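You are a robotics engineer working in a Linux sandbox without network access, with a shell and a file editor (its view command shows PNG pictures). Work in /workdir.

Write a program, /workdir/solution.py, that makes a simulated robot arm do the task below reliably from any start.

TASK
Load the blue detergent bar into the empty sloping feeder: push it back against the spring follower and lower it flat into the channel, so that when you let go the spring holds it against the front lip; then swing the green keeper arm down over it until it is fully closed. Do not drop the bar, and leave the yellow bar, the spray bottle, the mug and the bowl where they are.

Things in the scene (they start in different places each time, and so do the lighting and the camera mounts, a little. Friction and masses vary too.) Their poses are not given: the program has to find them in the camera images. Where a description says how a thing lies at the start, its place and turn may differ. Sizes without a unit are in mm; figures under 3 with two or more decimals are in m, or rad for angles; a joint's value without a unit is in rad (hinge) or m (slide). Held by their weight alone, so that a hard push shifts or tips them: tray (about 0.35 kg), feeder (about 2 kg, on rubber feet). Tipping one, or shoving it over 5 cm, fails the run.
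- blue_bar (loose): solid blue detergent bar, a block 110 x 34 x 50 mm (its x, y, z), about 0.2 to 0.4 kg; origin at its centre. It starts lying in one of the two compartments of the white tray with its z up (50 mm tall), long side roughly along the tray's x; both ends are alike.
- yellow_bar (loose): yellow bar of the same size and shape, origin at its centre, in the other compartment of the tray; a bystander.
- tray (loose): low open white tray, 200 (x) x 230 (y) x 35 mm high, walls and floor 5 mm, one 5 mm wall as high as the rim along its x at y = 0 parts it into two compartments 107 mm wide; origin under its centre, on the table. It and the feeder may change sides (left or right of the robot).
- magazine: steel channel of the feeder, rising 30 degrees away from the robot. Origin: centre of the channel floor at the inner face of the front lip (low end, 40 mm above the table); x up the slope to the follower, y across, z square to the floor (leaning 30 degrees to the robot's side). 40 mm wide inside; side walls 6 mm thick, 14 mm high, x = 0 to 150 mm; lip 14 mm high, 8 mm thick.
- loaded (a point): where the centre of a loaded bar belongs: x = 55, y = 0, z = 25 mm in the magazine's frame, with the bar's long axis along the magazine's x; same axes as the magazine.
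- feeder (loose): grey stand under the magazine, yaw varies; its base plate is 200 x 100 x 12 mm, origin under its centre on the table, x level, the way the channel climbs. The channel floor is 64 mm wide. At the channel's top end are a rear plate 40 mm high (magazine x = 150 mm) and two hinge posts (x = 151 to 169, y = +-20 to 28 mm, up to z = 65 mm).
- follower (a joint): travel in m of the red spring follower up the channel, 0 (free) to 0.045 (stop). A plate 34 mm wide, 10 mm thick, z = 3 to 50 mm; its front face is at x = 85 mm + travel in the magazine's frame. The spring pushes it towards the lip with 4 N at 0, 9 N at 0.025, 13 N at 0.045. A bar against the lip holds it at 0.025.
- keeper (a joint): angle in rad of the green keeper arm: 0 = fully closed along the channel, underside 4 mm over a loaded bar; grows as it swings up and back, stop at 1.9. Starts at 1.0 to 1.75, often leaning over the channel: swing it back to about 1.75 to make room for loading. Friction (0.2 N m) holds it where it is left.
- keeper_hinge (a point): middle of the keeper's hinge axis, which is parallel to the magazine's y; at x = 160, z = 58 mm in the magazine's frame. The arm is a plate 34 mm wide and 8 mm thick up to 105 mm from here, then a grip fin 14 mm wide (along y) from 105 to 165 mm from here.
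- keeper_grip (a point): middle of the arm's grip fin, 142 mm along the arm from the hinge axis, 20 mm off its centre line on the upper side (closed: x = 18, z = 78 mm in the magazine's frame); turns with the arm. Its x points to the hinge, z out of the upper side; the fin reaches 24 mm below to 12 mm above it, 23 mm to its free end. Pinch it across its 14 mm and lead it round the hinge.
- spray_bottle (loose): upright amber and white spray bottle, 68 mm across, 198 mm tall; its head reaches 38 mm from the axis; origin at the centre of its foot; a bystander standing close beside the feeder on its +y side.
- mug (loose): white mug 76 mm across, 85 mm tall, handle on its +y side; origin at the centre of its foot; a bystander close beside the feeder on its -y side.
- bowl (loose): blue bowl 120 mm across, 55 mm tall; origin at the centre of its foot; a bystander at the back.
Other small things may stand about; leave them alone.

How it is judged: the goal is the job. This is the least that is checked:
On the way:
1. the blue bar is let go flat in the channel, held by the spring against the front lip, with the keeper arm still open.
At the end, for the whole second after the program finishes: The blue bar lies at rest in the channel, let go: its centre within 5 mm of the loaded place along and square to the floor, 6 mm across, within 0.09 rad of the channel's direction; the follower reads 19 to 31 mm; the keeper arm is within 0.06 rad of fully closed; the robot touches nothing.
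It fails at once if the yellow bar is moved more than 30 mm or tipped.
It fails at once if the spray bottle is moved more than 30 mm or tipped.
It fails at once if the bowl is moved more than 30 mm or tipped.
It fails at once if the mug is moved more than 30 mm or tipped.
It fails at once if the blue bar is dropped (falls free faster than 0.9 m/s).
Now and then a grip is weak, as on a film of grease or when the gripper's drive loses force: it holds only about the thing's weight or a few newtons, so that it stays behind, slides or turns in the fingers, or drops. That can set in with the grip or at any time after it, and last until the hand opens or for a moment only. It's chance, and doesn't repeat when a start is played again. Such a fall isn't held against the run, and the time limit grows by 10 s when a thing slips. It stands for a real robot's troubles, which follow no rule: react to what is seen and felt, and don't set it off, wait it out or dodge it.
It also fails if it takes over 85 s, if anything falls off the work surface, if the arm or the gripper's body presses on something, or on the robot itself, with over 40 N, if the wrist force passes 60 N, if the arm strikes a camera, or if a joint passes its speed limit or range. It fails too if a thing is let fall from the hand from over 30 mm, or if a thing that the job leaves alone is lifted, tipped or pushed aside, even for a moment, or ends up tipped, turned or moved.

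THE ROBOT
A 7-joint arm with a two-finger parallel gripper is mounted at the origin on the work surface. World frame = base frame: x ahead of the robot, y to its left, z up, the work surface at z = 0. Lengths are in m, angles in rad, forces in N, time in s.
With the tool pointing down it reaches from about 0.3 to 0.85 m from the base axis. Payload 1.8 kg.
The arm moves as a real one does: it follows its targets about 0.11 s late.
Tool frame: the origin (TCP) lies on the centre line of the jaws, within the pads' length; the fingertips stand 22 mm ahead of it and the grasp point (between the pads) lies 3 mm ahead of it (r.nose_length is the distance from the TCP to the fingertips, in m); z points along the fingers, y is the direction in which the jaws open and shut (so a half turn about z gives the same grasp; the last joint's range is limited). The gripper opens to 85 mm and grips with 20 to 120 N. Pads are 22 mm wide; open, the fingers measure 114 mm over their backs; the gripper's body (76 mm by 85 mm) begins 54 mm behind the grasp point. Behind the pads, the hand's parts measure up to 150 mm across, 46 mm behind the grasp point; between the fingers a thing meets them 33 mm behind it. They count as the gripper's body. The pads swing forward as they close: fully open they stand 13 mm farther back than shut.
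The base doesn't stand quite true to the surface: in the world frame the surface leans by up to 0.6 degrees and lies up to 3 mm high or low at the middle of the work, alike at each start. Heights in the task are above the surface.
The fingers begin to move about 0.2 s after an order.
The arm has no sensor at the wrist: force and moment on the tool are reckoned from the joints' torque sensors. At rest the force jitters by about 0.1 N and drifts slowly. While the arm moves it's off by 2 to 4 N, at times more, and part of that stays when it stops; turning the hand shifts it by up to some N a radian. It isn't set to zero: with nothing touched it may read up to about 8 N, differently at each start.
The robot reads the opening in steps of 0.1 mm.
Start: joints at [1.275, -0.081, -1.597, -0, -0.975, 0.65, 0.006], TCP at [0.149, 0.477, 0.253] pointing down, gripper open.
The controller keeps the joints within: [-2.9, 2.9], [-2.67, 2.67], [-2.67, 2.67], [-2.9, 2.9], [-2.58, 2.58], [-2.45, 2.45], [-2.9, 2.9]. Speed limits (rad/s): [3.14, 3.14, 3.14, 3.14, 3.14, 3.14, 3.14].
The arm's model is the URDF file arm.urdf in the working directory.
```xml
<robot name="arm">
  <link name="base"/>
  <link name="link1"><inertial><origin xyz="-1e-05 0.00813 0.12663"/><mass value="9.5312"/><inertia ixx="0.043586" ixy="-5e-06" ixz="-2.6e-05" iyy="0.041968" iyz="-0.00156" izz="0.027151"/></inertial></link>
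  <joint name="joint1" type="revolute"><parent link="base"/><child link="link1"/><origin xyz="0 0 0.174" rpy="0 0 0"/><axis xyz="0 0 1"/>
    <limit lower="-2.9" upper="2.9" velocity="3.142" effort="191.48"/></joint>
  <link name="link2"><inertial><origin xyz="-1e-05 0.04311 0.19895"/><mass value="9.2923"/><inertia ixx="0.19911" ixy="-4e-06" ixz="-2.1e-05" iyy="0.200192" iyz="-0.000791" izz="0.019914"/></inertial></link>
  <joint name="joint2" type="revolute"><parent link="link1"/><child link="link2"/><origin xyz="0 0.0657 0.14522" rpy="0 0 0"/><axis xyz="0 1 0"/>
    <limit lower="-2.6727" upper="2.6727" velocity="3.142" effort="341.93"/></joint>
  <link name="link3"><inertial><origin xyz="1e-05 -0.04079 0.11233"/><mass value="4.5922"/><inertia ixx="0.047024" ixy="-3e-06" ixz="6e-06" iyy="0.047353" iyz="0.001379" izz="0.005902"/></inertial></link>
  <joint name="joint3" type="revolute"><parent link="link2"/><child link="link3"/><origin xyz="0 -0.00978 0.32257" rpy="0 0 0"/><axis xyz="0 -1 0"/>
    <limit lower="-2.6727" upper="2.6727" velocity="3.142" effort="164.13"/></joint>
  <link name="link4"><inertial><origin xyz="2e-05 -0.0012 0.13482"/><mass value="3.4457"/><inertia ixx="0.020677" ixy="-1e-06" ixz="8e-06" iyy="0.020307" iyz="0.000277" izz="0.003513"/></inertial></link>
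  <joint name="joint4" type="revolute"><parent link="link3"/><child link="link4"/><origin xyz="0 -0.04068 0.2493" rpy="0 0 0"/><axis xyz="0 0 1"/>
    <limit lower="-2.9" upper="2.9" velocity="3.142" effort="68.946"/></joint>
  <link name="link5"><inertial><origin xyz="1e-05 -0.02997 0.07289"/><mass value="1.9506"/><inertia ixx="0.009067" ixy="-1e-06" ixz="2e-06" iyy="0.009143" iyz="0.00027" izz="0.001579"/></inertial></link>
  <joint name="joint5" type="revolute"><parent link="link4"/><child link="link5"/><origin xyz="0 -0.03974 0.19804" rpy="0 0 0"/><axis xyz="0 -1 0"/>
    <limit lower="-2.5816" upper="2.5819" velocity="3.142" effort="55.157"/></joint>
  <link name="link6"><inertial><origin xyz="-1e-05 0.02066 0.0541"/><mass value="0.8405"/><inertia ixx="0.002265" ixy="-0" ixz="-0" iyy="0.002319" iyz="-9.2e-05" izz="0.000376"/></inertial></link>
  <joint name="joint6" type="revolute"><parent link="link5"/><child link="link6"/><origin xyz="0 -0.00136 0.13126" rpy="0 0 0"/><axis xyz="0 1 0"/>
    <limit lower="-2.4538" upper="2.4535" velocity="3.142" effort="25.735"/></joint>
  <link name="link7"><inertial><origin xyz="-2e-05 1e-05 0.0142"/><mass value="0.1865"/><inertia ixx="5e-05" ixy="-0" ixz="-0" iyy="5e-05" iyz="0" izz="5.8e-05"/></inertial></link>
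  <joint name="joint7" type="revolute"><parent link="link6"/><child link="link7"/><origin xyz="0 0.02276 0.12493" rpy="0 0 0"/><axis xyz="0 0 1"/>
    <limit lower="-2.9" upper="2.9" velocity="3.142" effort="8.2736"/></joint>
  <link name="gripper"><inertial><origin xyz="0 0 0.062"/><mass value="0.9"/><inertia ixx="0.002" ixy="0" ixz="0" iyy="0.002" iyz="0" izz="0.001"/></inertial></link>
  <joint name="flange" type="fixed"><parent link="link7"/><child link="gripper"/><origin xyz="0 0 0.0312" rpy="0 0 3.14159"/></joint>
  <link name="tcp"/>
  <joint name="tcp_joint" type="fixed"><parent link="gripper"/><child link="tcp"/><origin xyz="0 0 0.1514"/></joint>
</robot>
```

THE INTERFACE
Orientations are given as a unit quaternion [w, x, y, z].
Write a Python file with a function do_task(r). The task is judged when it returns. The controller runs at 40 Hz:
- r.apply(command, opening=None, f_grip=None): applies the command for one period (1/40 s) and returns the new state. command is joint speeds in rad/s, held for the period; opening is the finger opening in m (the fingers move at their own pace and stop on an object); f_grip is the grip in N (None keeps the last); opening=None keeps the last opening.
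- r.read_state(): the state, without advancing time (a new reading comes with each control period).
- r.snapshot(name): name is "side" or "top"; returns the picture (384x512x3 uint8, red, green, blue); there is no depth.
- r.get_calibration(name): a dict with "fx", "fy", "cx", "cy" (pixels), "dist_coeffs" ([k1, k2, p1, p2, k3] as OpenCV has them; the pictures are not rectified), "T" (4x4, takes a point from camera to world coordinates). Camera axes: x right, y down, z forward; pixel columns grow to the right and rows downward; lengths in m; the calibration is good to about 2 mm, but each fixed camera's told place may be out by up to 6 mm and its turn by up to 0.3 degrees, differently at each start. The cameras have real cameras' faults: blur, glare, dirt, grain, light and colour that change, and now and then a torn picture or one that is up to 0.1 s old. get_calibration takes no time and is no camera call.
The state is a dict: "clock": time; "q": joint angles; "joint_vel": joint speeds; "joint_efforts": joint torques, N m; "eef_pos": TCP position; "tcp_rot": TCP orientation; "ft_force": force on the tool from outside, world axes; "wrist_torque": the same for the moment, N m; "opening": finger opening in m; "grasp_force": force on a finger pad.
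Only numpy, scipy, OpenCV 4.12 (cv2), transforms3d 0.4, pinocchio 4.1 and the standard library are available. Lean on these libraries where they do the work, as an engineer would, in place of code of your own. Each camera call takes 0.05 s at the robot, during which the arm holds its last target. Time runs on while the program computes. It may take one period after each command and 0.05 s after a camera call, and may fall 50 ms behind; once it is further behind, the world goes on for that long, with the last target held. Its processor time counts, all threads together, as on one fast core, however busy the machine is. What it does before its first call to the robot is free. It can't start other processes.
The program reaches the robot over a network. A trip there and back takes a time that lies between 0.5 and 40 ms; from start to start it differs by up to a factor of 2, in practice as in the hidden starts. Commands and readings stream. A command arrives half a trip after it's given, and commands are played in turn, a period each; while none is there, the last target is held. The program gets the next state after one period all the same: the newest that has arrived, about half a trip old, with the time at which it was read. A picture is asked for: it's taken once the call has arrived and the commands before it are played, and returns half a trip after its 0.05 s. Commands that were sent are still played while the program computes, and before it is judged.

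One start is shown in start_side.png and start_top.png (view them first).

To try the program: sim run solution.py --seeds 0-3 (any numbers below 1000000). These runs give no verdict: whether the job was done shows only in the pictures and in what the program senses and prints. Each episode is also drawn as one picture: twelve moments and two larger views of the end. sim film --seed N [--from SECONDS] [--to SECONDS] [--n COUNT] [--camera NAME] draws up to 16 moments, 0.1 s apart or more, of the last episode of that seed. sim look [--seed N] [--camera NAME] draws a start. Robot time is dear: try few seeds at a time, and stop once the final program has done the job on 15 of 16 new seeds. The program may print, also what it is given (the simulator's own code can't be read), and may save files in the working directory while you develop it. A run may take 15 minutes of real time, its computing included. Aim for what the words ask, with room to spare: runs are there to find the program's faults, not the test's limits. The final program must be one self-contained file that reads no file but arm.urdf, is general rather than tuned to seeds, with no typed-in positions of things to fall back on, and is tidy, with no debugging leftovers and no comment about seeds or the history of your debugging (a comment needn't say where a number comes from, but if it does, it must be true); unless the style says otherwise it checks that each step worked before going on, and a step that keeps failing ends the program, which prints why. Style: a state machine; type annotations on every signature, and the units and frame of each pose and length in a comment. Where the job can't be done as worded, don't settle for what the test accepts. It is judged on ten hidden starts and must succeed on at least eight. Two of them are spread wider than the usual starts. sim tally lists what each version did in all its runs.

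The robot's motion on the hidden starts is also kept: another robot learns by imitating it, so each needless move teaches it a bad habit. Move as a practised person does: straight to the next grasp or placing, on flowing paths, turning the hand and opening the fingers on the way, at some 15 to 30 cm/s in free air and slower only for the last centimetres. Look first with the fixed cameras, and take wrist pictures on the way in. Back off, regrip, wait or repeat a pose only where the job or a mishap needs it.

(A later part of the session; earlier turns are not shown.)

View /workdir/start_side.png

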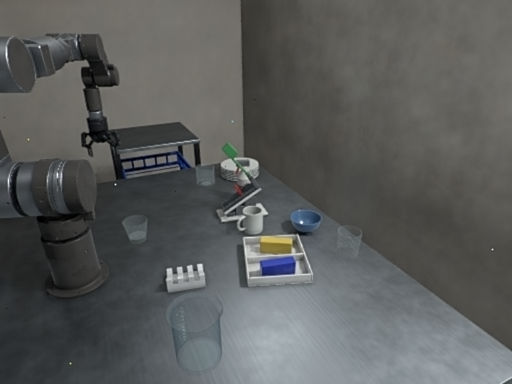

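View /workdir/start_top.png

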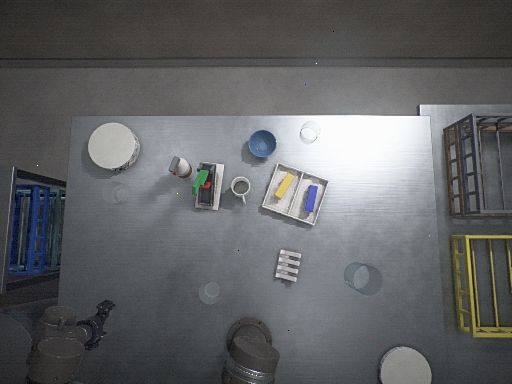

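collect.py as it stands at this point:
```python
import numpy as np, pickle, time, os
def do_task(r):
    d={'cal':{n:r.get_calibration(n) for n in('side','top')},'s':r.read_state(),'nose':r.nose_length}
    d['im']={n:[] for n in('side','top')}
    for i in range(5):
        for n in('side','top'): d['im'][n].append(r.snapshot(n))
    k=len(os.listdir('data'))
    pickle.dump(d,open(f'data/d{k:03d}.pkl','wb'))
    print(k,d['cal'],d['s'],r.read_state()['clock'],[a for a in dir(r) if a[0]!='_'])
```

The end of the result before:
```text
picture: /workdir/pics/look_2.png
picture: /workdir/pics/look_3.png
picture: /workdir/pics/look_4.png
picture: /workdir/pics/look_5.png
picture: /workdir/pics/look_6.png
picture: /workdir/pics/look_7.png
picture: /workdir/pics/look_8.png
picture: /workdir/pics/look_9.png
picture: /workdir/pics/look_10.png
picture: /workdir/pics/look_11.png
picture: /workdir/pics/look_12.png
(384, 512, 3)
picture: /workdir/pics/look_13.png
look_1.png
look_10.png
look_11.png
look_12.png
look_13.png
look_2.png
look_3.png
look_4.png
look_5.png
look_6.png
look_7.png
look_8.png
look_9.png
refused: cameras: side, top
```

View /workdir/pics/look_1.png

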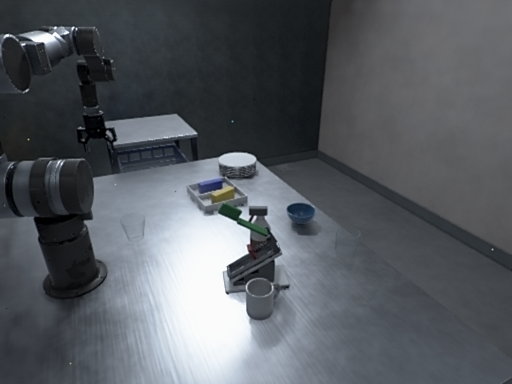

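```bash
cd /workdir; rm data/*; cat > collect.py <<'E'
import numpy as np, pickle
def do_task(r):
    d={'cal':{n:r.get_calibration(n) for n in('side','top')},'s':r.read_state(),'nose':r.nose_length}
    d['im']={n:[] for n in('side','top')}
    for i in range(4):
        for n in('side','top'): d['im'][n].append(r.snapshot(n))
    k='%d'%(abs(d['cal']['top']['T'][0,3])*1e8)
    pickle.dump(d,open(f'data/t{k}.pkl','wb'))
    print('KEY',k)
E
cat > rename.py <<'E'
import sys,re,os
for l in sys.stdin:
    m=re.match(r'seed (\d+)',l)
    if m: s=int(m[1])
    m=re.search(r'KEY (\d+)',l)
    if m: os.rename(f'data/t{m[1]}.pkl',f'data/s{s:03d}.pkl')
E
sim run collect.py --seeds 0-23 | python rename.py; ls data
python -c "
import pickle,cv2,numpy as np
for n,(x0,y0,x1,y1) in dict(side=(150,120,380,350),top=(130,100,380,270)).items():
  for h in range(2):
    ims=[]
    for s in range(12*h,12*h+12):
        d=pickle.load(open(f'data/s{s:03d}.pkl','rb'))
        im=cv2.resize(d['im'][n][0][y0:y1,x0:x1,::-1],None,fx=2,fy=2,interpolation=cv2.INTER_CUBIC)
        cv2.putText(im,str(s),(5,20),0,.7,(0,255,255),2);ims.append(im)
    cv2.imwrite(f'/tmp/{n}{h}.png',np.vstack([np.hstack(ims[i:i+4]) for i in (0,4,8)]))
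"
```

View /tmp/side0.png

View /tmp/top0.png

View /tmp/side1.png

View /tmp/top1.png

```text
s000.pkl
s001.pkl
s002.pkl
s003.pkl
s004.pkl
s005.pkl
s006.pkl
s007.pkl
s008.pkl
s009.pkl
s010.pkl
s011.pkl
s012.pkl
s013.pkl
s014.pkl
s015.pkl
s016.pkl
s017.pkl
s018.pkl
s019.pkl
s020.pkl
s021.pkl
s022.pkl
s023.pkl
```

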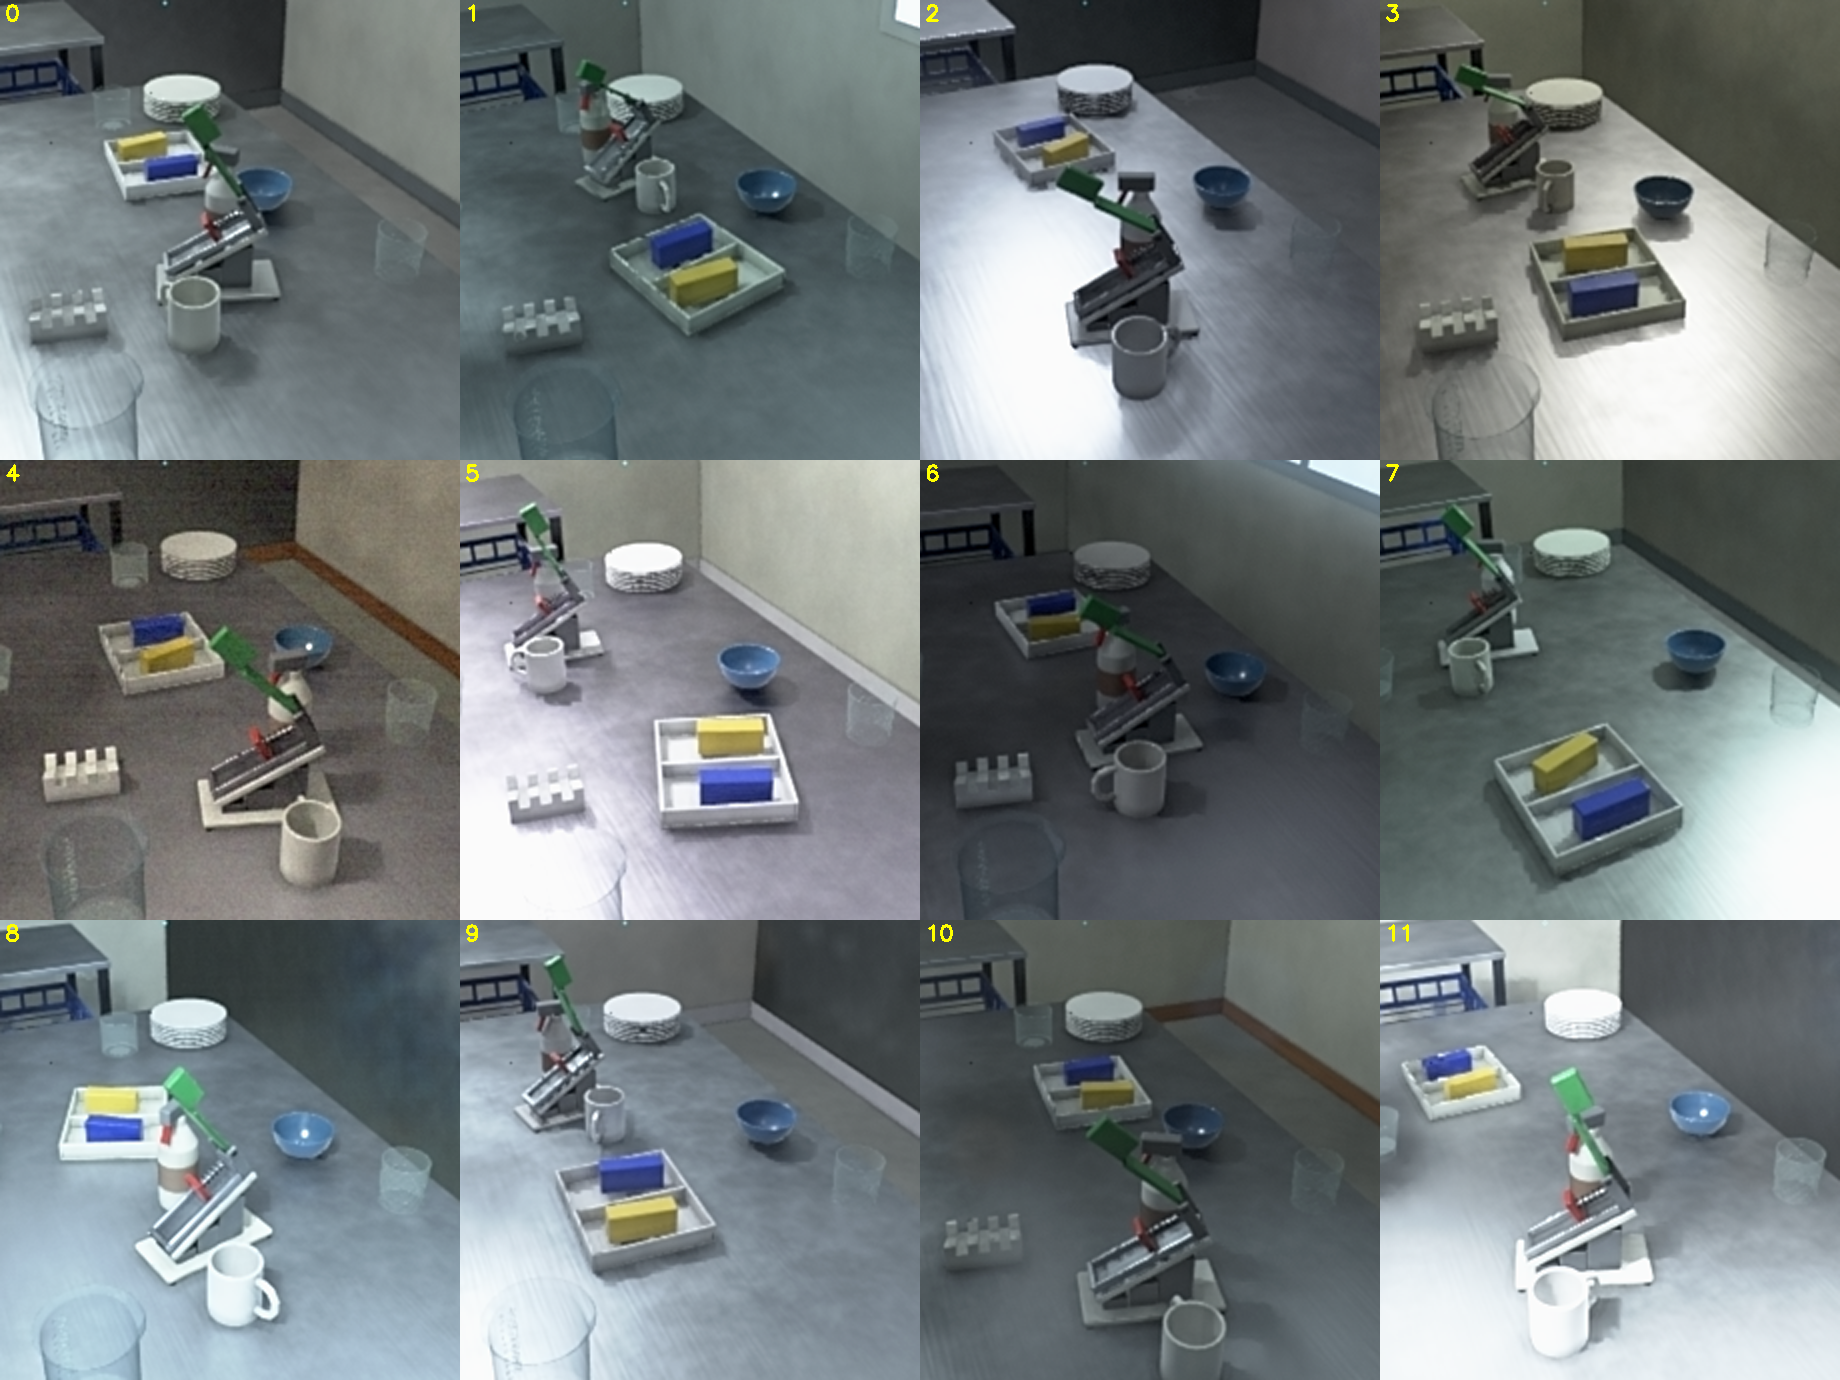

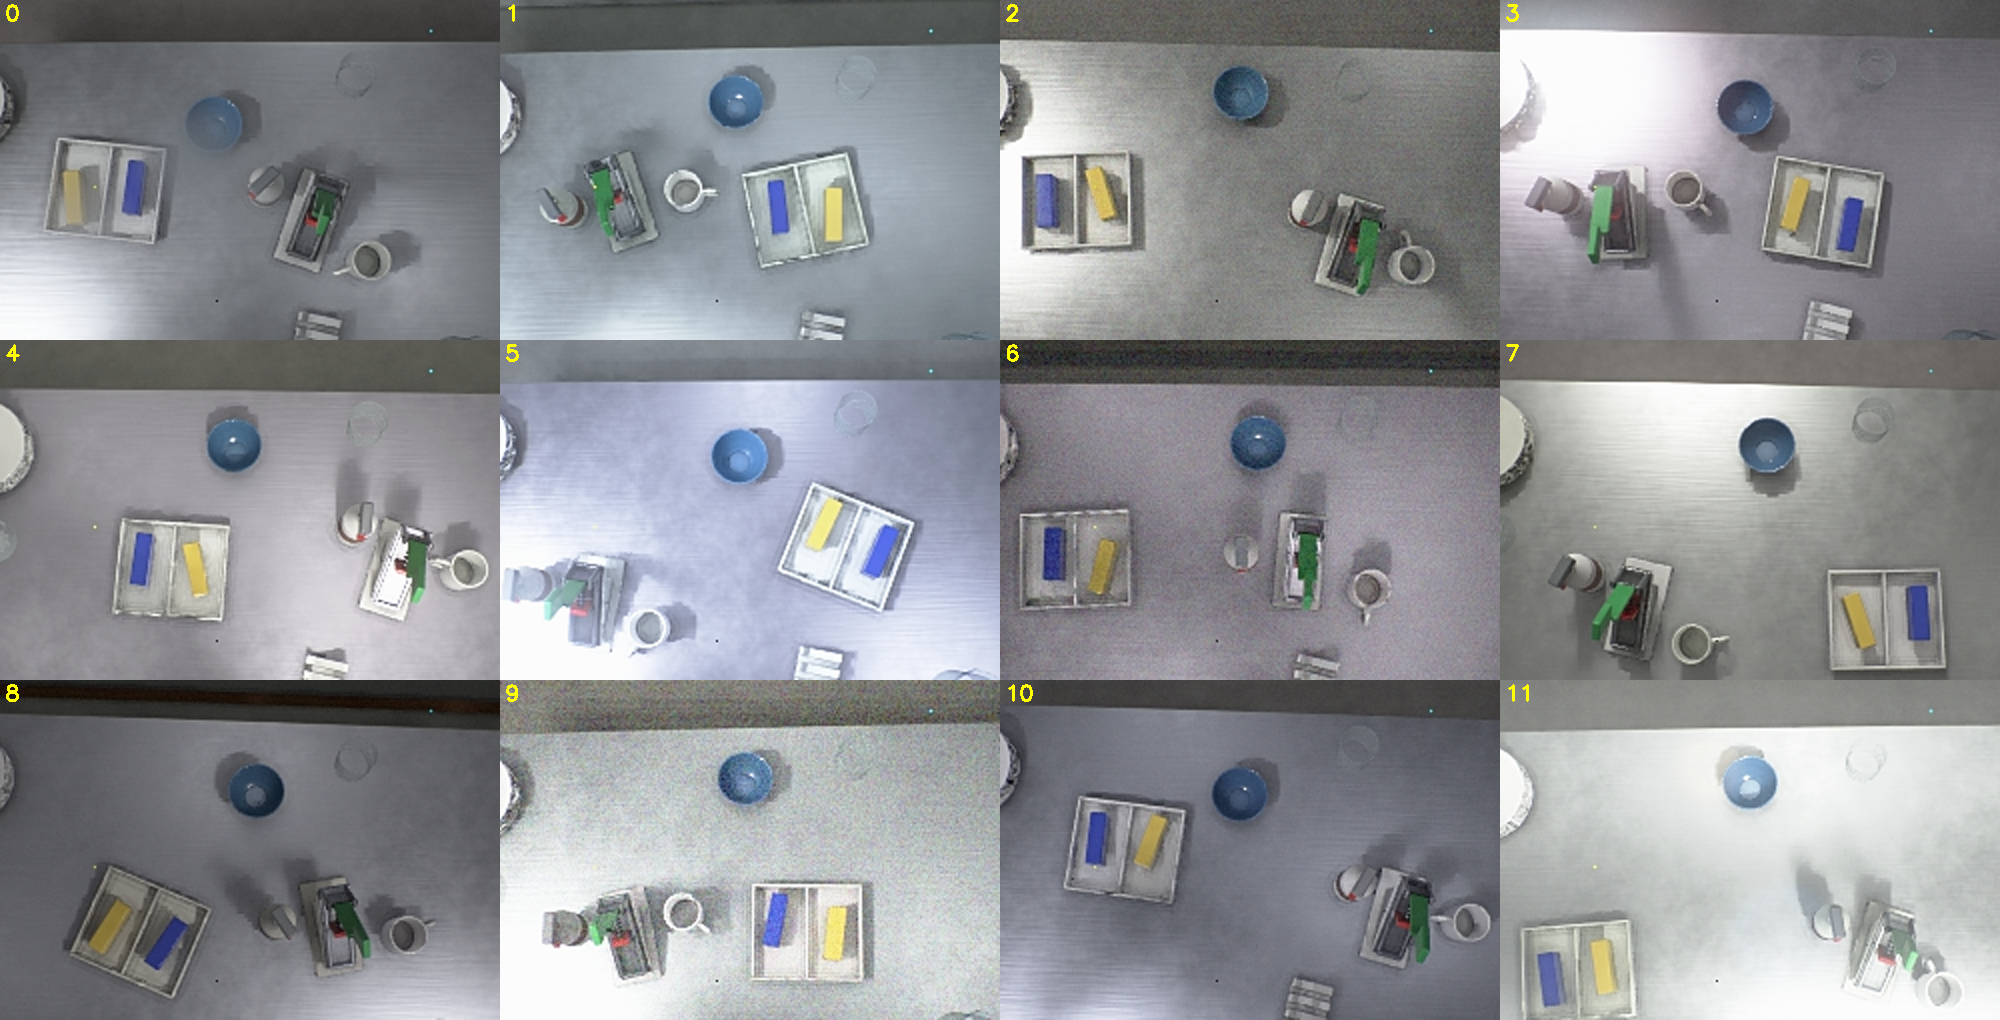

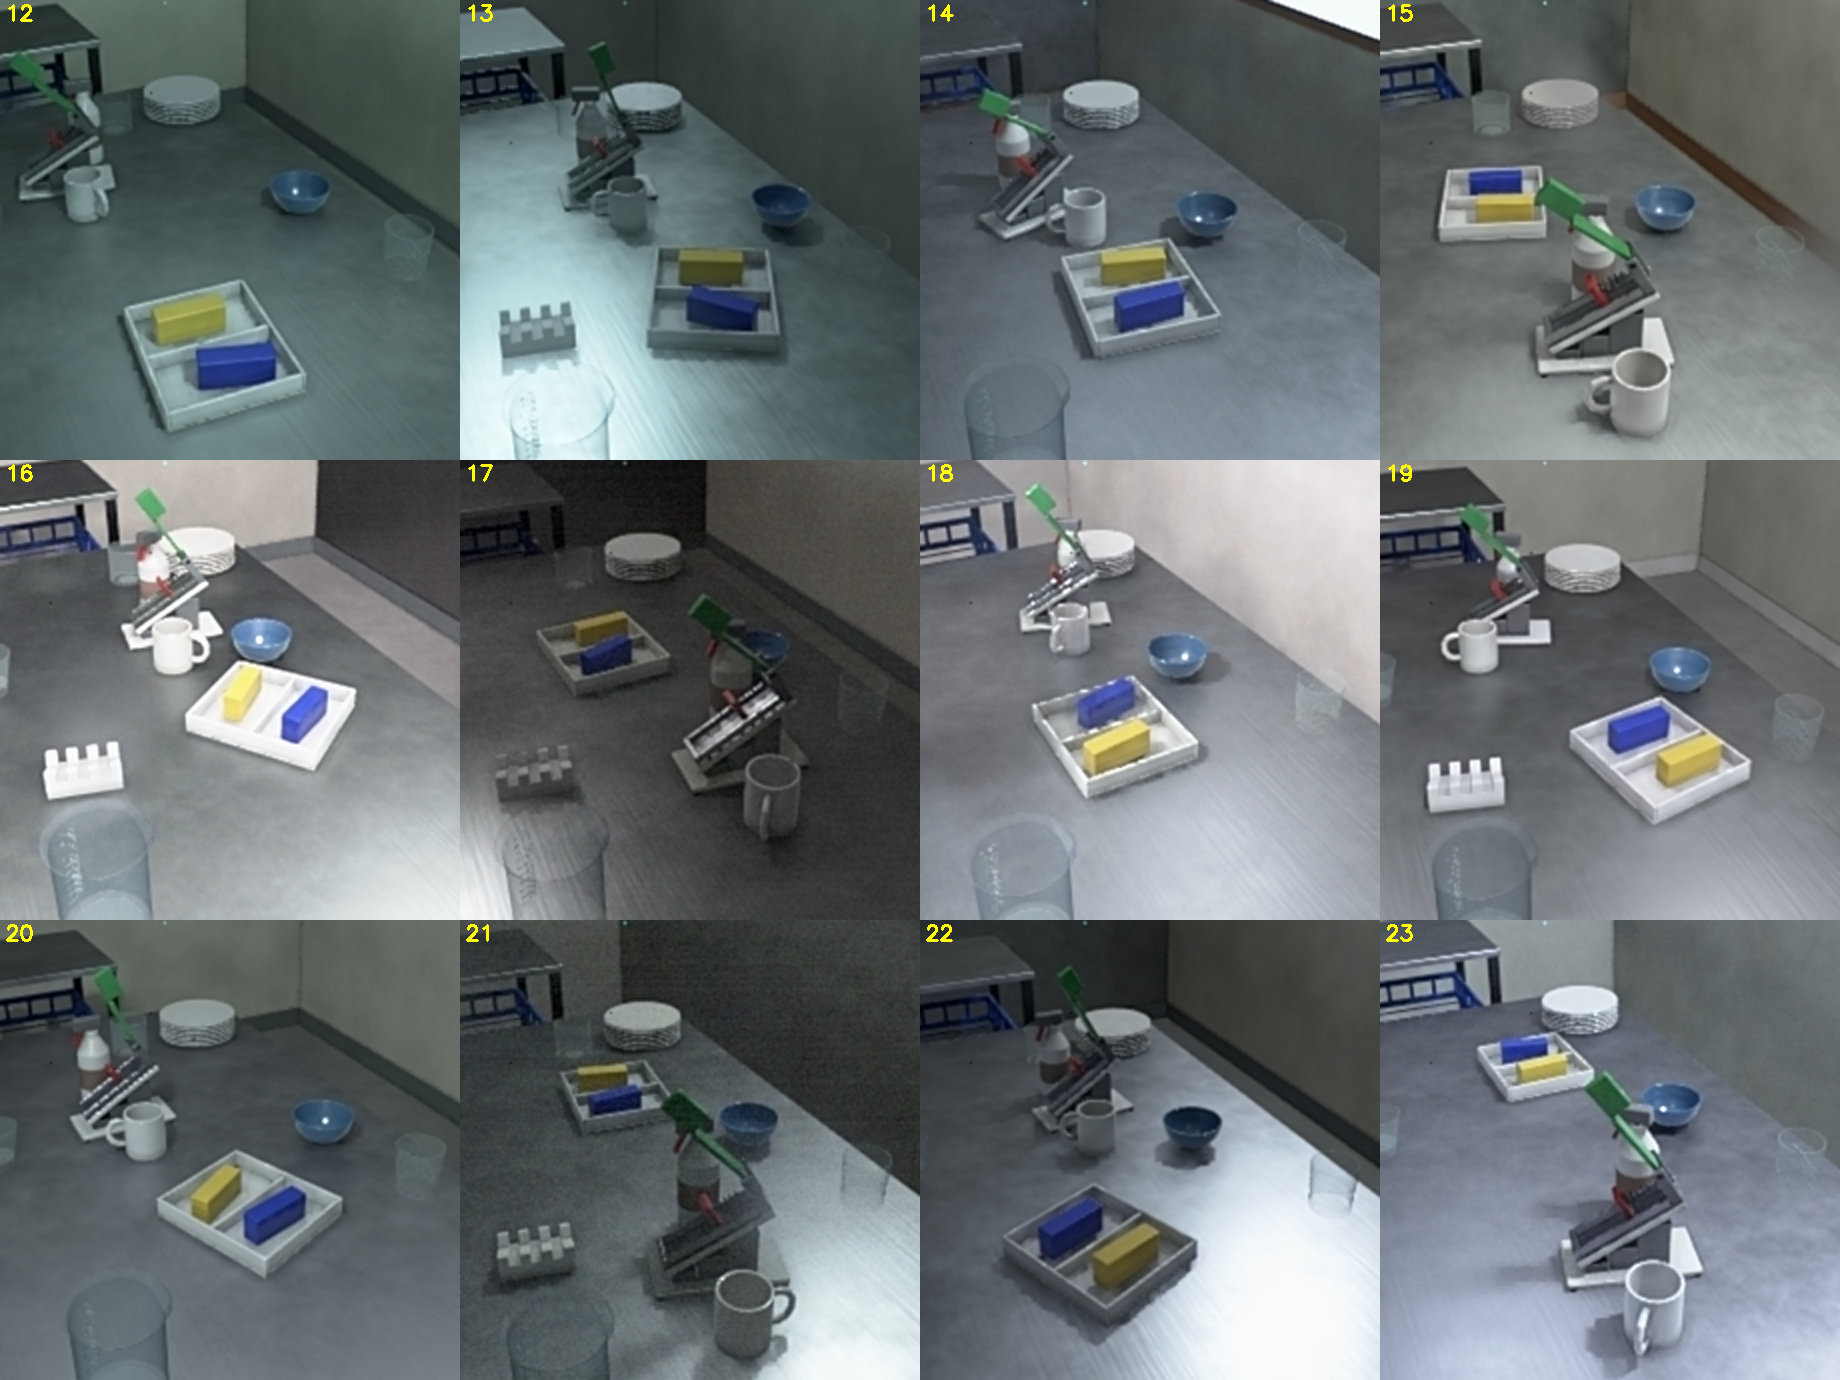

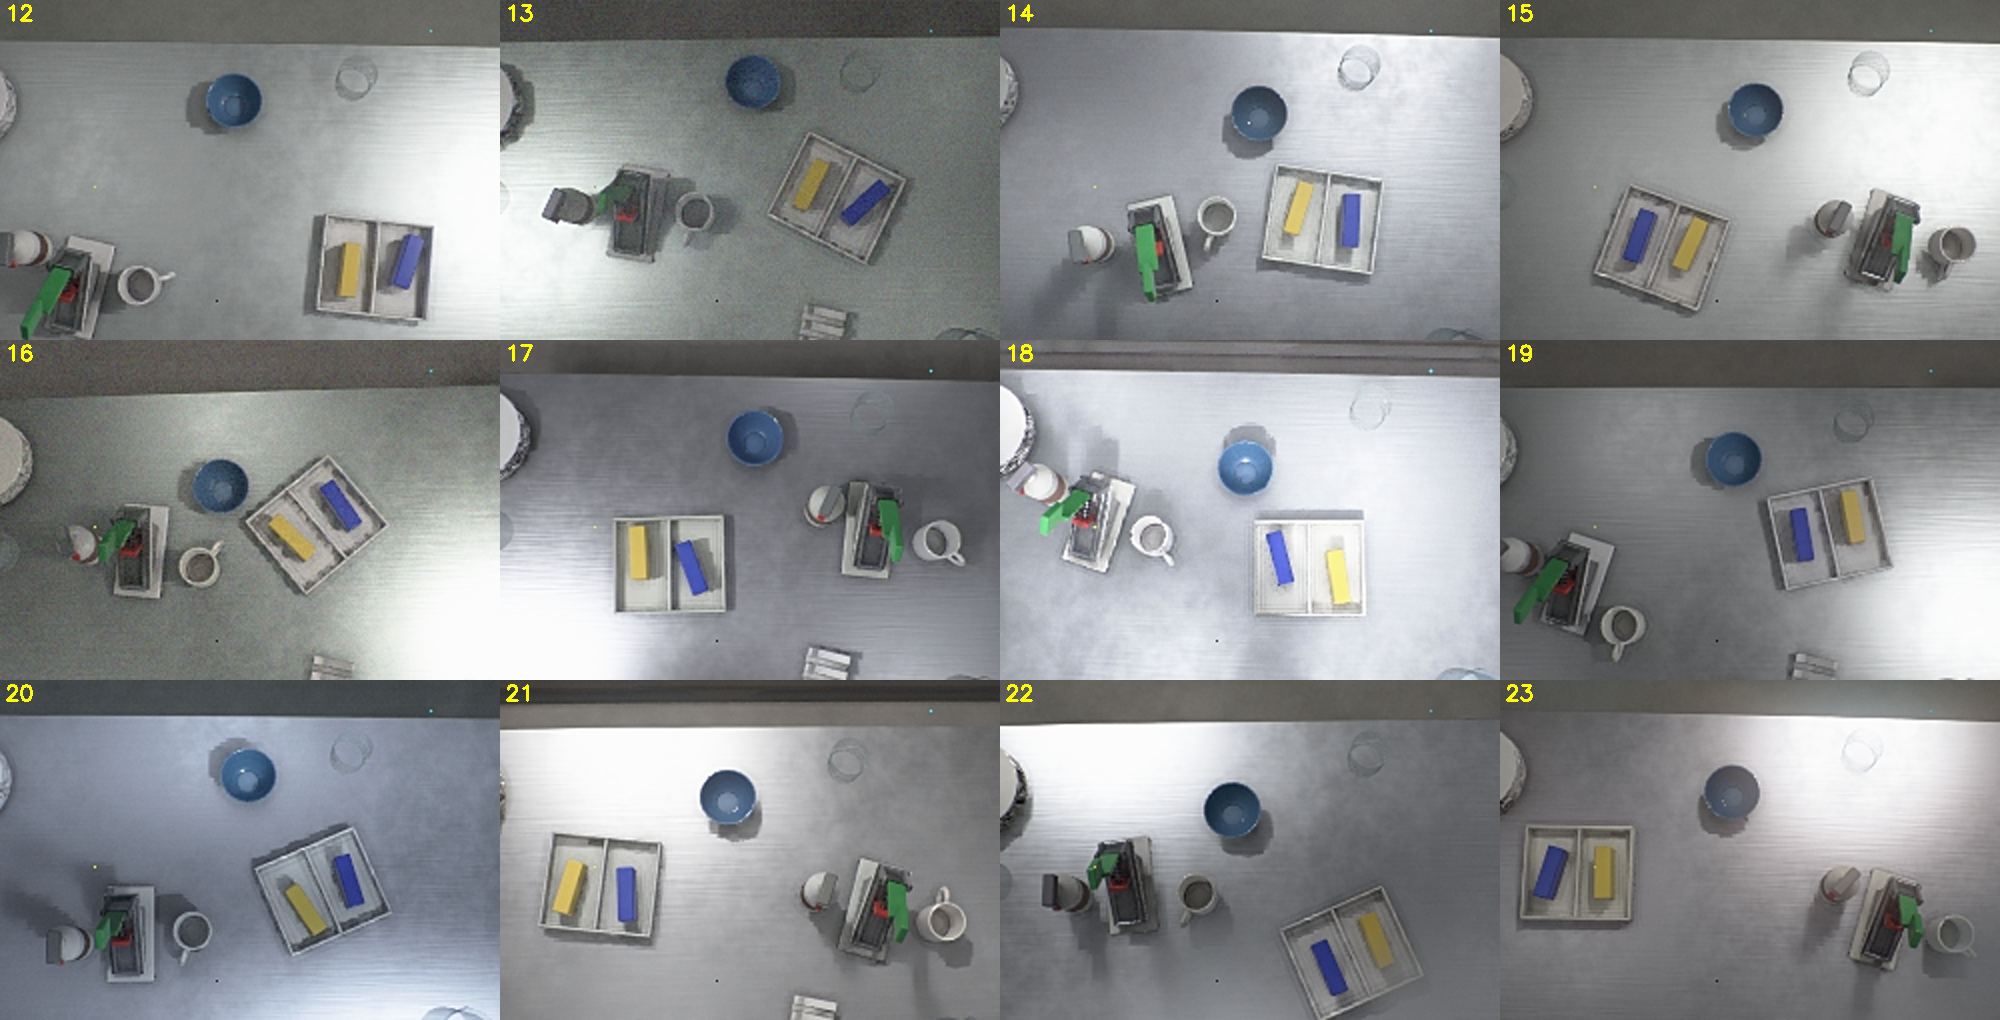

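```bash
cd /workdir; sim run collect.py --seeds 15 --film | tee /dev/stderr | python rename.py; python -c "
import pickle,cv2,numpy as np
ims=[]
for s,n,(x0,y0) in [(15,'side',(215,225)),(4,'side',(238,228)),(11,'side',(205,225)),(20,'top',(155,185)),(15,'top',(285,180)),(22,'top',(155,160))]:
    d=pickle.load(open(f'data/s{s:03d}.pkl','rb'))
    a=np.array(d['im'][n]).astype(float); print(a.std(0).mean(), a.mean((1,2)))
    im=a.mean(0)[y0:y0+80,x0:x0+80,::-1]; im=np.clip(255*(im/im.max())**.8,0,255).astype('uint8')
    ims.append(cv2.resize(im,None,fx=8,fy=8,interpolation=cv2.INTER_CUBIC))
cv2.imwrite('/tmp/a.png',np.vstack([np.hstack(ims[:3]),np.hstack(ims[3:])]))
"; ls pics
```

View /tmp/a.png

```text
3.412744020520185 [[109.15479024 113.9774526  109.43692525]
 [110.59994507 115.47444153 110.85994466]
 [116.90594991 122.00377909 117.18181864]
 [111.56321208 116.48038228 111.8516744 ]]
4.146654208611234 [[100.09973145  95.41195679  87.14491272]
 [ 99.13843791  94.52755737  86.42802938]
 [ 96.71695455  92.18124898  84.27090454]
 [102.59494019  97.82764181  89.43002319]]
18.517879700788665 [[142.43212382 150.31265767 153.81026713]
 [132.70929972 140.63992818 144.42278544]
 [142.41949463 150.40901184 154.30162557]
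 [135.76535034 143.66581217 147.19563802]]
15.318068272997683 [[ 92.96073405  98.64902751 105.97720337]
 [106.31936137 112.73923238 120.57222493]
 [107.796875   114.30250549 122.67433167]
 [ 91.87517293  97.54238892 104.78424581]]
4.082848498172828 [[92.76761373 92.94523112 90.39594014]
 [92.78743998 92.96673584 90.41455587]
 [83.09840393 83.28577677 80.99121094]
 [89.83583069 90.0175883  87.54329427]]
8.318501333758102 [[81.7049408  81.93855286 81.85690308]
 [88.9376475  89.19089254 89.07584127]
 [78.46378581 78.70299276 78.63997904]
 [89.88209534 90.13282267 90.0045166 ]]
look_1.png
look_10.png
look_11.png
look_12.png
look_13.png
look_2.png
look_3.png
look_4.png
look_5.png
look_6.png
look_7.png
look_8.png
look_9.png
seed 15: ran (1.92 s)
  peaks (forces smoothed over 0.04 s; joint_speed as a share of its limit): {'wrist_N': 0.89, 'joint_speed': 0.01}
  printed:
    KEY 41673715
1 run
```

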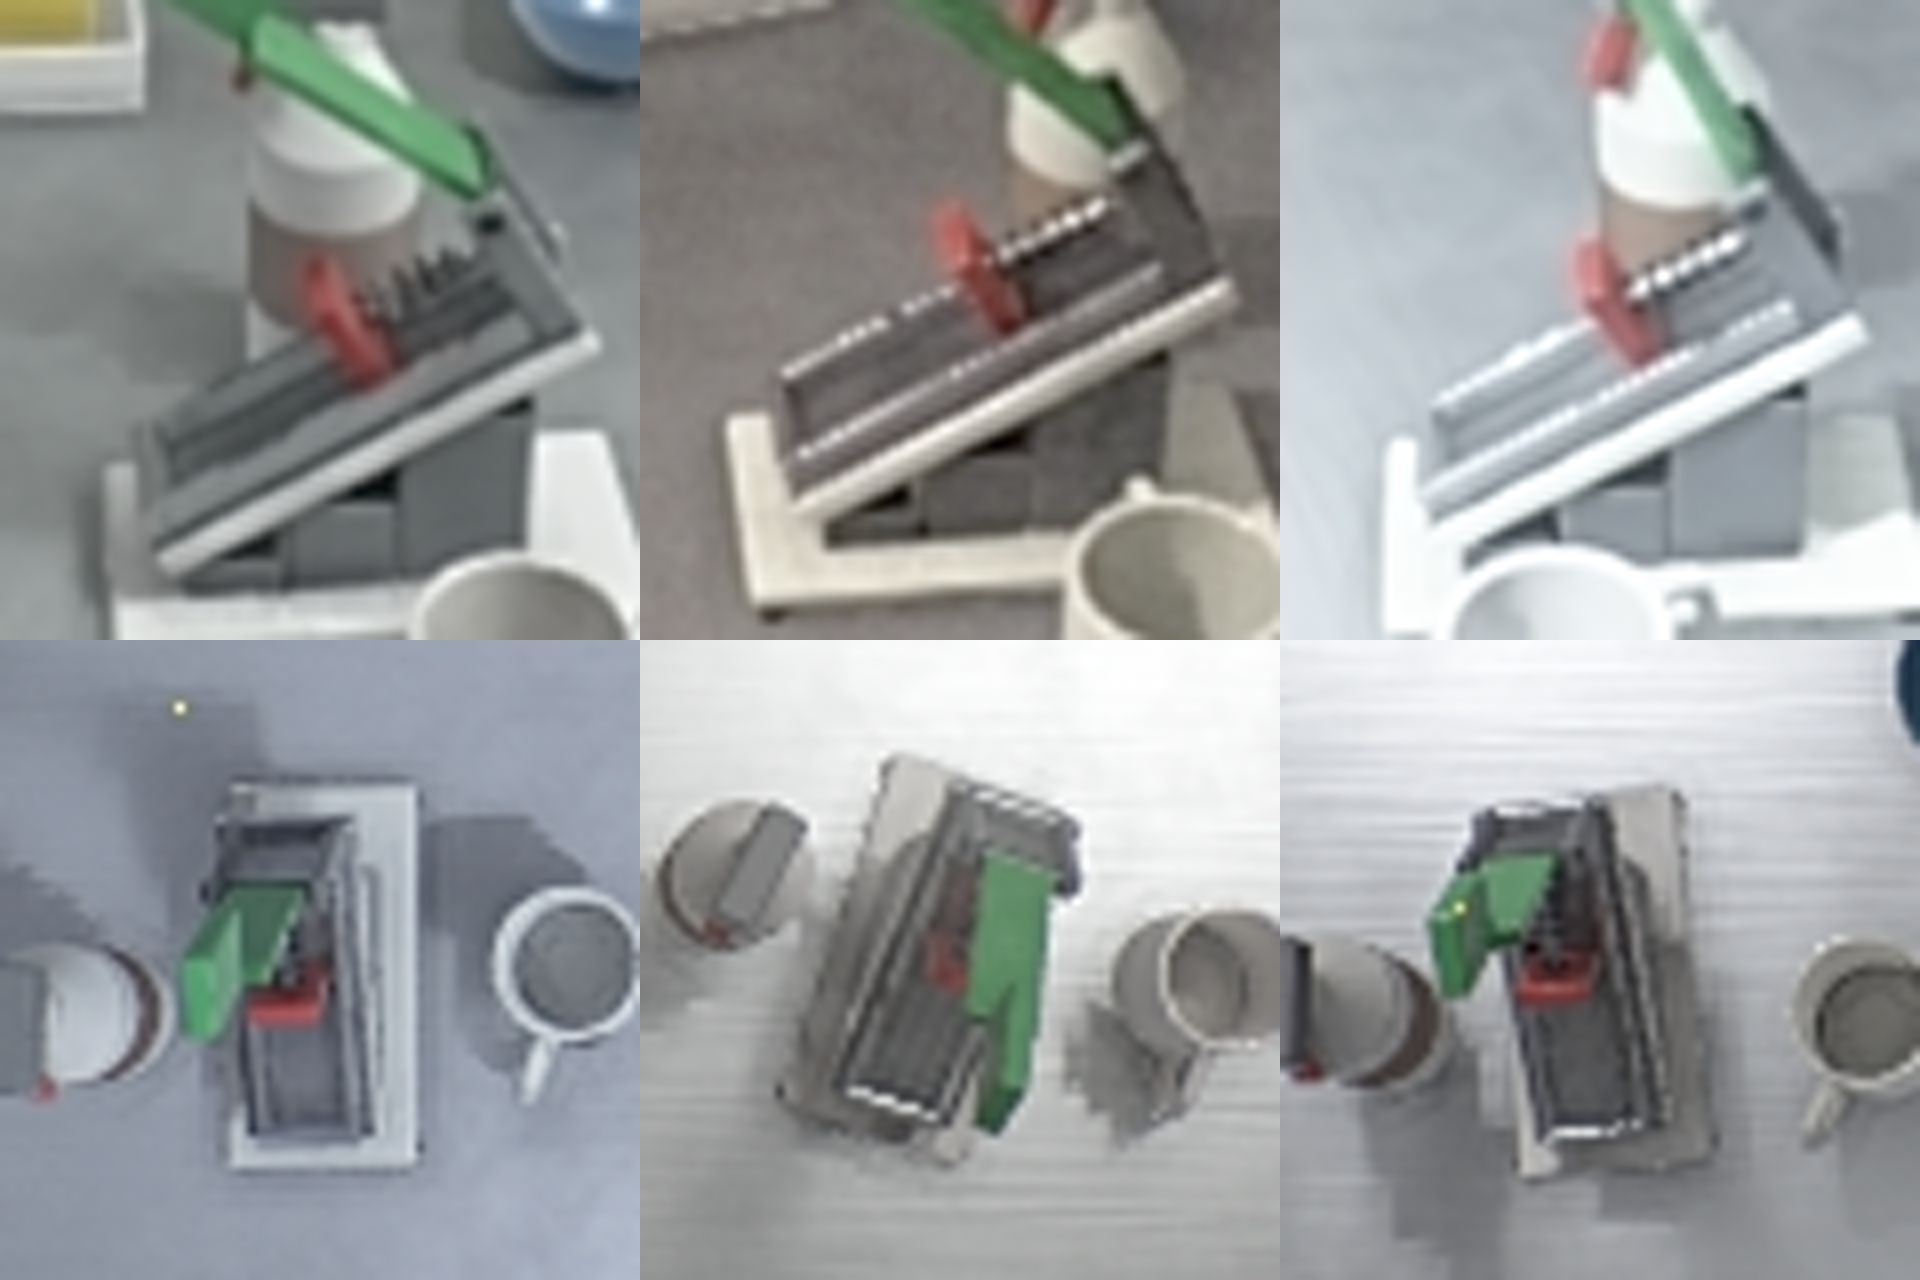

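```bash
cd /workdir; cat > vis.py <<'E'
from __future__ import annotations
import math
from dataclasses import dataclass, field
from typing import Callable, NamedTuple
import cv2
import numpy as np
from scipy.spatial.transform import Rotation
Array = np.ndarray
cv2.setNumThreads(0)
SLOPE=math.radians(30)
G=dict(bx=.075,bz0=.003,bz1=.015,ft=.008,fx0=-.008,fx1=.170,sw=.025,s0=.0,s1=.035,s2=.075,s3=.125,rt=.008,mz=.04,k0=0.)

def pose(p=(0,0,0),rv=(0,0,0)):
    T=np.eye(4); T[:3,:3]=cv2.Rodrigues(np.asarray(rv,float))[0]; T[:3,3]=p; return T
class Box(NamedTuple):
    frame: Array
    lo: tuple
    hi: tuple
    layer: int
def magazine_frame(f):
    return pose(f[:3],(0,0,f[3]))@pose((0,0,G['mz']),(0,-SLOPE,0))
def feeder_boxes(f,travel=0.):
    g=G
    S=pose(f[:3],(0,0,f[3])); M=magazine_frame(f); K=M@pose((.160,0,.058),(0,f[4],0))
    near=1
    b=[Box(S,(g['bx']-.1,-.05,g['bz0']),(g['bx']+.1,.05,g['bz1']),0)]
    for a,c in ((g['s0'],g['s1']),(g['s1'],g['s2']),(g['s2'],g['s3'])):
        b.append(Box(S,(a,-g['sw'],g['bz1']),(c,g['sw'],.031+a*math.tan(SLOPE)),1))
    b+=[Box(M,(g['fx0'],-.032,-g['ft']),(g['fx1'],.032,0),2),
        Box(M,(-.008,-.02,0),(0,.02,.014),3),
        Box(M,(.085+travel,-.017,.003),(.095+travel,.017,.05),3),
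        Box(M,(.095+travel,-.011,.014),(.15,.011,.036),3),
        Box(M,(.15,-.02,0),(.15+g['rt'],.02,.04),3),
        Box(K,(-.105,-.017,-.004),(g['k0'],.017,.004),4),
        Box(K,(-.165,-.007,-.004),(-.105,.007,.032),5)]
    for lo,hi in((-.026,-.02),(.02,.026)): b.append(Box(M,(-.008,lo,0),(.15,hi,.014),3))
    for lo,hi in((-.028,-.02),(.02,.028)): b.append(Box(M,(.151,lo,0),(.169,hi,.065),3))
    return b
CORN=np.array([[i&1,i>>1&1,i>>2] for i in range(8)],bool)
FACES=np.array([[0,4,6,2],[1,3,7,5],[0,1,5,4],[2,6,7,3],[0,2,3,1],[4,5,7,6]])
SS=4
class Cam:
    def __init__(s,c):
        s.K=np.array([[c['fx'],0,c['cx']],[0,c['fy'],c['cy']],[0,0,1]]); s.d=np.asarray(c['dist_coeffs'],float)
        s.T=np.asarray(c['T']); Ti=np.linalg.inv(s.T); s.rv=cv2.Rodrigues(Ti[:3,:3])[0]; s.t=Ti[:3,3].copy(); s.eye=s.T[:3,3]
    def project(s,P): return cv2.projectPoints(np.asarray(P,float).reshape(-1,3),s.rv,s.t,s.K,s.d)[0].reshape(-1,2)
    def ray(s,uv):
        n=cv2.undistortPoints(np.asarray(uv,float).reshape(1,1,2),s.K,s.d).ravel(); r=s.T[:3,:3]@[*n,1]; return r/np.linalg.norm(r)
    def at_height(s,uv,z):
        r=s.ray(uv); return s.eye+r*(z-s.eye[2])/r[2]
def corners(boxes):
    F=np.array([b.frame for b in boxes]); L=np.where(CORN,np.array([b.hi for b in boxes])[:,None],np.array([b.lo for b in boxes])[:,None])
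    return L@F[:,:3,:3].transpose(0,2,1)+F[:,None,:3,3]
def order(boxes,eye):
    def key(i):
        b=boxes[i]; e=b.frame[:3,:3].T@(eye-b.frame[:3,3]); g=np.abs(np.clip(e,b.lo,b.hi)-e)
        return (b.layer,-round(g[1],4),-g[0])
    return sorted(range(len(boxes)),key=key)
def merge(frames):
    a=np.array(frames,np.float32); m=a.mean((1,2,3),keepdims=True); a*=m.mean()/m
    im=np.median(a,0)
    w=np.median(im[100:300:4,100:400:4].reshape(-1,3)+1,0)
    im=im*(w.mean()/w)
    return (im@np.array([[1/3,1/3,1/3],[-.5,1,-.5],[-.8,0,.8]]).T).astype(np.float32)   # lum, green, blue-red
def torgb(im): return im@np.linalg.inv(np.array([[1/3,1/3,1/3],[-.5,1,-.5],[-.8,0,.8]])).T
class Patch:
    def __init__(s,cam,im,boxes,shift,blur,margin):
        uv=cam.project(corners(boxes))+shift
        s.o=np.clip(np.floor(uv.min(0))-margin,0,[500,372]).astype(int); e=np.clip(np.ceil(uv.max(0))+margin,s.o+8,[512,384]).astype(int)
        s.im=cv2.GaussianBlur(im[s.o[1]:e[1],s.o[0]:e[0]],(0,0),blur); s.raw=im[s.o[1]:e[1],s.o[0]:e[0]]
        s.cam=cam; s.sig=math.hypot(blur,.5); s.h,s.w=s.im.shape[:2]; s.order=order(boxes,cam.eye)
        s.cell=(np.arange(s.h*SS)[:,None]//SS*s.w+np.arange(s.w*SS)//SS)
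    def labels(s,boxes,shift):
        uv=(s.cam.project(corners(boxes))+shift-s.o+.5)*SS-.5
        q=uv.reshape(-1,8,2)[:,FACES]
        a,b=q[:,:,2]-q[:,:,0],q[:,:,3]-q[:,:,1]
        vis=a[...,0]*b[...,1]-a[...,1]*b[...,0]<0
        q=np.round(q*16).astype(np.int32); L=np.zeros((s.h*SS,s.w*SS),np.uint8)
        for i in s.order:
            for j in np.flatnonzero(vis[i]): cv2.fillConvexPoly(L,q[i,j],int(1+6*i+j),8,4)
        return L
    def learn(s,L,chan):
        used=np.flatnonzero(np.bincount(L.ravel(),minlength=1)+(np.arange(L.max()+1)==0)); idx=np.zeros(256,int); idx[used]=np.arange(len(used))
        A=np.bincount((s.cell*len(used)+idx[L]).ravel(),minlength=s.h*s.w*len(used)).reshape(s.h,s.w,-1).astype(np.float32)/SS**2
        out=cv2.erode((A[...,0]>.99).astype(np.float32),np.ones((3,3)))
        num=np.dstack([s.raw*out[...,None],out]); num=cv2.GaussianBlur(num,(0,0),1.5)+1e-3*cv2.blur(num,(21,21))+1e-6*num.mean((0,1))
        s.bg=num[...,:3]/(num[...,3:]+1e-12)
        A=cv2.GaussianBlur(A,(0,0),s.sig).reshape(s.h*s.w,-1)
        s.near=A[:,0]<.995
        A=A[s.near]; y=s.im.reshape(-1,3)[s.near]-A[:,:1]*s.bg.reshape(-1,3)[s.near]; A=A[:,1:]
        s.pal=np.zeros((256,4),np.float32); s.pal[1:,3]=1
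        mean=s.im.reshape(-1,3)[s.near].mean(0); w=np.ones(len(A),np.float32); s.pal[1:,:3]=mean
        for _ in range(2):
            Aw=A*w[:,None]
            c=np.linalg.solve(Aw.T@A+.02*np.eye(A.shape[1]),Aw.T@y+.02*mean)
            r=y-A@c; s.noise=np.maximum(1.48*np.median(np.abs(r),0),[2,1,1])
            w=1/(1+((r/s.noise*chan)**2).sum(1)/6).astype(np.float32)
        s.pal[used[1:],:3]=c; s.wt=np.sqrt(w)[:,None]*chan/s.noise; s.r=r
    def paint(s,L):
        c=cv2.GaussianBlur(cv2.resize(np.take(s.pal,L,0),(s.w,s.h),interpolation=cv2.INTER_AREA),(0,0),s.sig)
        return c[...,:3]+(1-c[...,3:])*s.bg
    def pred(s,L): return (s.paint(L).reshape(-1,3)[s.near]*s.wt).ravel()
def fit(scene,x0,mean,sigma,step,cams,ims,stages,dbg=None):
    """x: scene params then 2 shift per camera"""
    x=np.array(x0,float); n=len(x)-2*len(cams); free=np.flatnonzero(sigma[:n]>0)
    for blur,lum,its in stages:
        chan=np.array([lum,1,1],np.float32)
        B=scene(x[:n]); P=[Patch(c,im,B,x[n+2*k:n+2*k+2],blur,int(4+3*blur)) for k,(c,im) in enumerate(zip(cams,ims))]
        for it in range(its):
            B=scene(x[:n]); D=[[scene(x[:n]+sg*np.eye(n)[i]*step[i]*max(1,blur)) for sg in(1,-1)] for i in free]
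            H=np.diag(1/np.maximum(sigma,1e-7)**2); g=H@(mean-x)
            for k,p in enumerate(P):
                sh=x[n+2*k:n+2*k+2]; L=p.labels(B,sh); p.learn(L,chan)
                J=np.zeros((p.r.size,len(x)))
                for i,(a,b) in zip(free,D): J[:,i]=(p.pred(p.labels(a,sh))-p.pred(p.labels(b,sh)))/(2*step[i]*max(1,blur))
                for i in range(2):
                    e=np.eye(2)[i]*.5; J[:,n+2*k+i]=p.pred(p.labels(B,sh+e))-p.pred(p.labels(B,sh-e))
                sc=1/(4*math.pi*p.sig**2)
                H+=sc*J.T@J; g+=sc*J.T@(p.r*p.wt).ravel()
            dx=np.linalg.solve(H,g); x+=dx*1.4
            if dbg is not None and dbg.get('v'): print(np.round(x,4))
    if dbg is not None:
        dbg['P']=P; dbg['B']=scene(x[:n]); dbg['sh']=x[n:].reshape(-1,2)
    return x,np.linalg.inv(H)
def blobs(score,thr):
    n,lab,st,cen=cv2.connectedComponentsWithStats((score>thr).astype(np.uint8))
    return [(st[i,4],cen[i],lab==i) for i in range(1,n) if st[i,4]>=15]
def triang(cams,uvs):
    A=np.zeros((3,3));b=np.zeros(3)
    Ms=[]
    for c,u in zip(cams,uvs):
        r=c.ray(u);M=np.eye(3)-np.outer(r,r);A+=M;b+=M@c.eye;Ms.append(M)
    p=np.linalg.solve(A,b); return p,max(np.linalg.norm(M@(p-c.eye)) for M,c in zip(Ms,cams))
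def green(im):
    s=cv2.GaussianBlur(im,(0,0),.8); return (s[...,1]-np.abs(s[...,2])*.6)/(s[...,0]*.5+35)
def find_feeder(cams,ims,dbg=None):
    bl=[max(blobs(green(im),.14),key=lambda b:b[0]) for im in ims]
    p,err=triang(cams,[b[1] for b in bl])
    th=SLOPE+math.asin(np.clip((p[2]-.172)/.098,.2,.95))-.08
    c=(magazine_frame([0,0,0,0])@pose((.160,0,.058),(0,th,0))@[-.098,0,.008,1])[:3]
    x0=np.array([p[0]-c[0],p[1],0,0,th,0,0,0,0]); sig=np.array([1,1,.003,1,1,1.3,1.3,1.3,1.3])
    if dbg is not None: dbg['x0']=x0
    return fit(feeder_boxes,x0,x0,sig,[.002,.002,.002,.02,.02],cams,ims,[(2.5,.2,4),(1.5,.5,4),(.7,1,5)],dbg)
def show(dbg,size=100,z=3):
    out=[]
    for p,sh in zip(dbg['P'],dbg['sh']):
        L=p.labels(dbg['B'],sh); p.learn(L,np.ones(3,np.float32)); m=torgb(p.im).max()
        for a in(p.im,p.paint(L)):
            c=np.zeros((size,int(size*.75),3)); a=torgb(a)[:size,:int(size*.75)]; c[:a.shape[0],:a.shape[1]]=a
            out.append(cv2.resize((255*np.clip(c/m,0,1)**.8).astype('uint8')[...,::-1],None,fx=z,fy=z,interpolation=cv2.INTER_CUBIC))
    return np.hstack(out)
E
cat > t1.py <<'E'
import pickle,time,sys
from vis import *
np.set_printoptions(suppress=True,linewidth=200)
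rows=[]
for s in range(24):
    d=pickle.load(open(f'data/s{s:03d}.pkl','rb')); cams=[Cam(d['cal'][n]) for n in('top','side')]; ims=[merge(d['im'][n][:3]) for n in('top','side')]
    dbg={'v':s==-1};t=time.time(); x,C=find_feeder(cams,ims,dbg); print(s,np.round(x,4),np.round(dbg['x0'][[0,1,4]],3),np.round(np.sqrt(np.diag(C))[3],4),round(time.time()-t,2))
    im=show(dbg); cv2.putText(im,str(s),(5,20),0,.7,(0,255,255),2); rows.append(im)
for h in range(2): cv2.imwrite(f'/tmp/f{h}.png',np.vstack([np.hstack(rows[12*h+i:12*h+i+2]) for i in range(0,12,2)]))
E
OMP_NUM_THREADS=1 python t1.py
```

View /tmp/f0.png

```text
Traceback (most recent call last):
  File "/workdir/t1.py", line 7, in <module>
    dbg={'v':s==-1};t=time.time(); x,C=find_feeder(cams,ims,dbg); print(s,np.round(x,4),np.round(dbg['x0'][[0,1,4]],3),np.round(np.sqrt(np.diag(C))[3],4),round(time.time()-t,2))
                                       ~~~~~~~~~~~^^^^^^^^^^^^^^
  File "/workdir/vis.py", line 143, in find_feeder
    return fit(feeder_boxes,x0,x0,sig,[.002,.002,.002,.02,.02],cams,ims,[(2.5,.2,4),(1.5,.5,4),(.7,1,5)],dbg)
  File "/workdir/vis.py", line 113, in fit
    sh=x[n+2*k:n+2*k+2]; L=p.labels(B,sh); p.learn(L,chan)
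                           ~~~~~~~~^^^^^^
  File "/workdir/vis.py", line 80, in labels
    for j in np.flatnonzero(vis[i]): cv2.fillConvexPoly(L,q[i,j],int(1+6*i+j),8,4)
                                     ~~~~~~~~~~~~~~~~~~^^^^^^^^^^^^^^^^^^^^^^^^^^^
cv2.error: OpenCV(4.12.0) /io/opencv/modules/imgproc/src/drawing.cpp:2404: error: (-215:Assertion failed) points.checkVector(2, CV_32S) >= 0 in function 'fillConvexPoly'
```

```text
The path /tmp/f0.png does not exist. Please provide a valid path.
```

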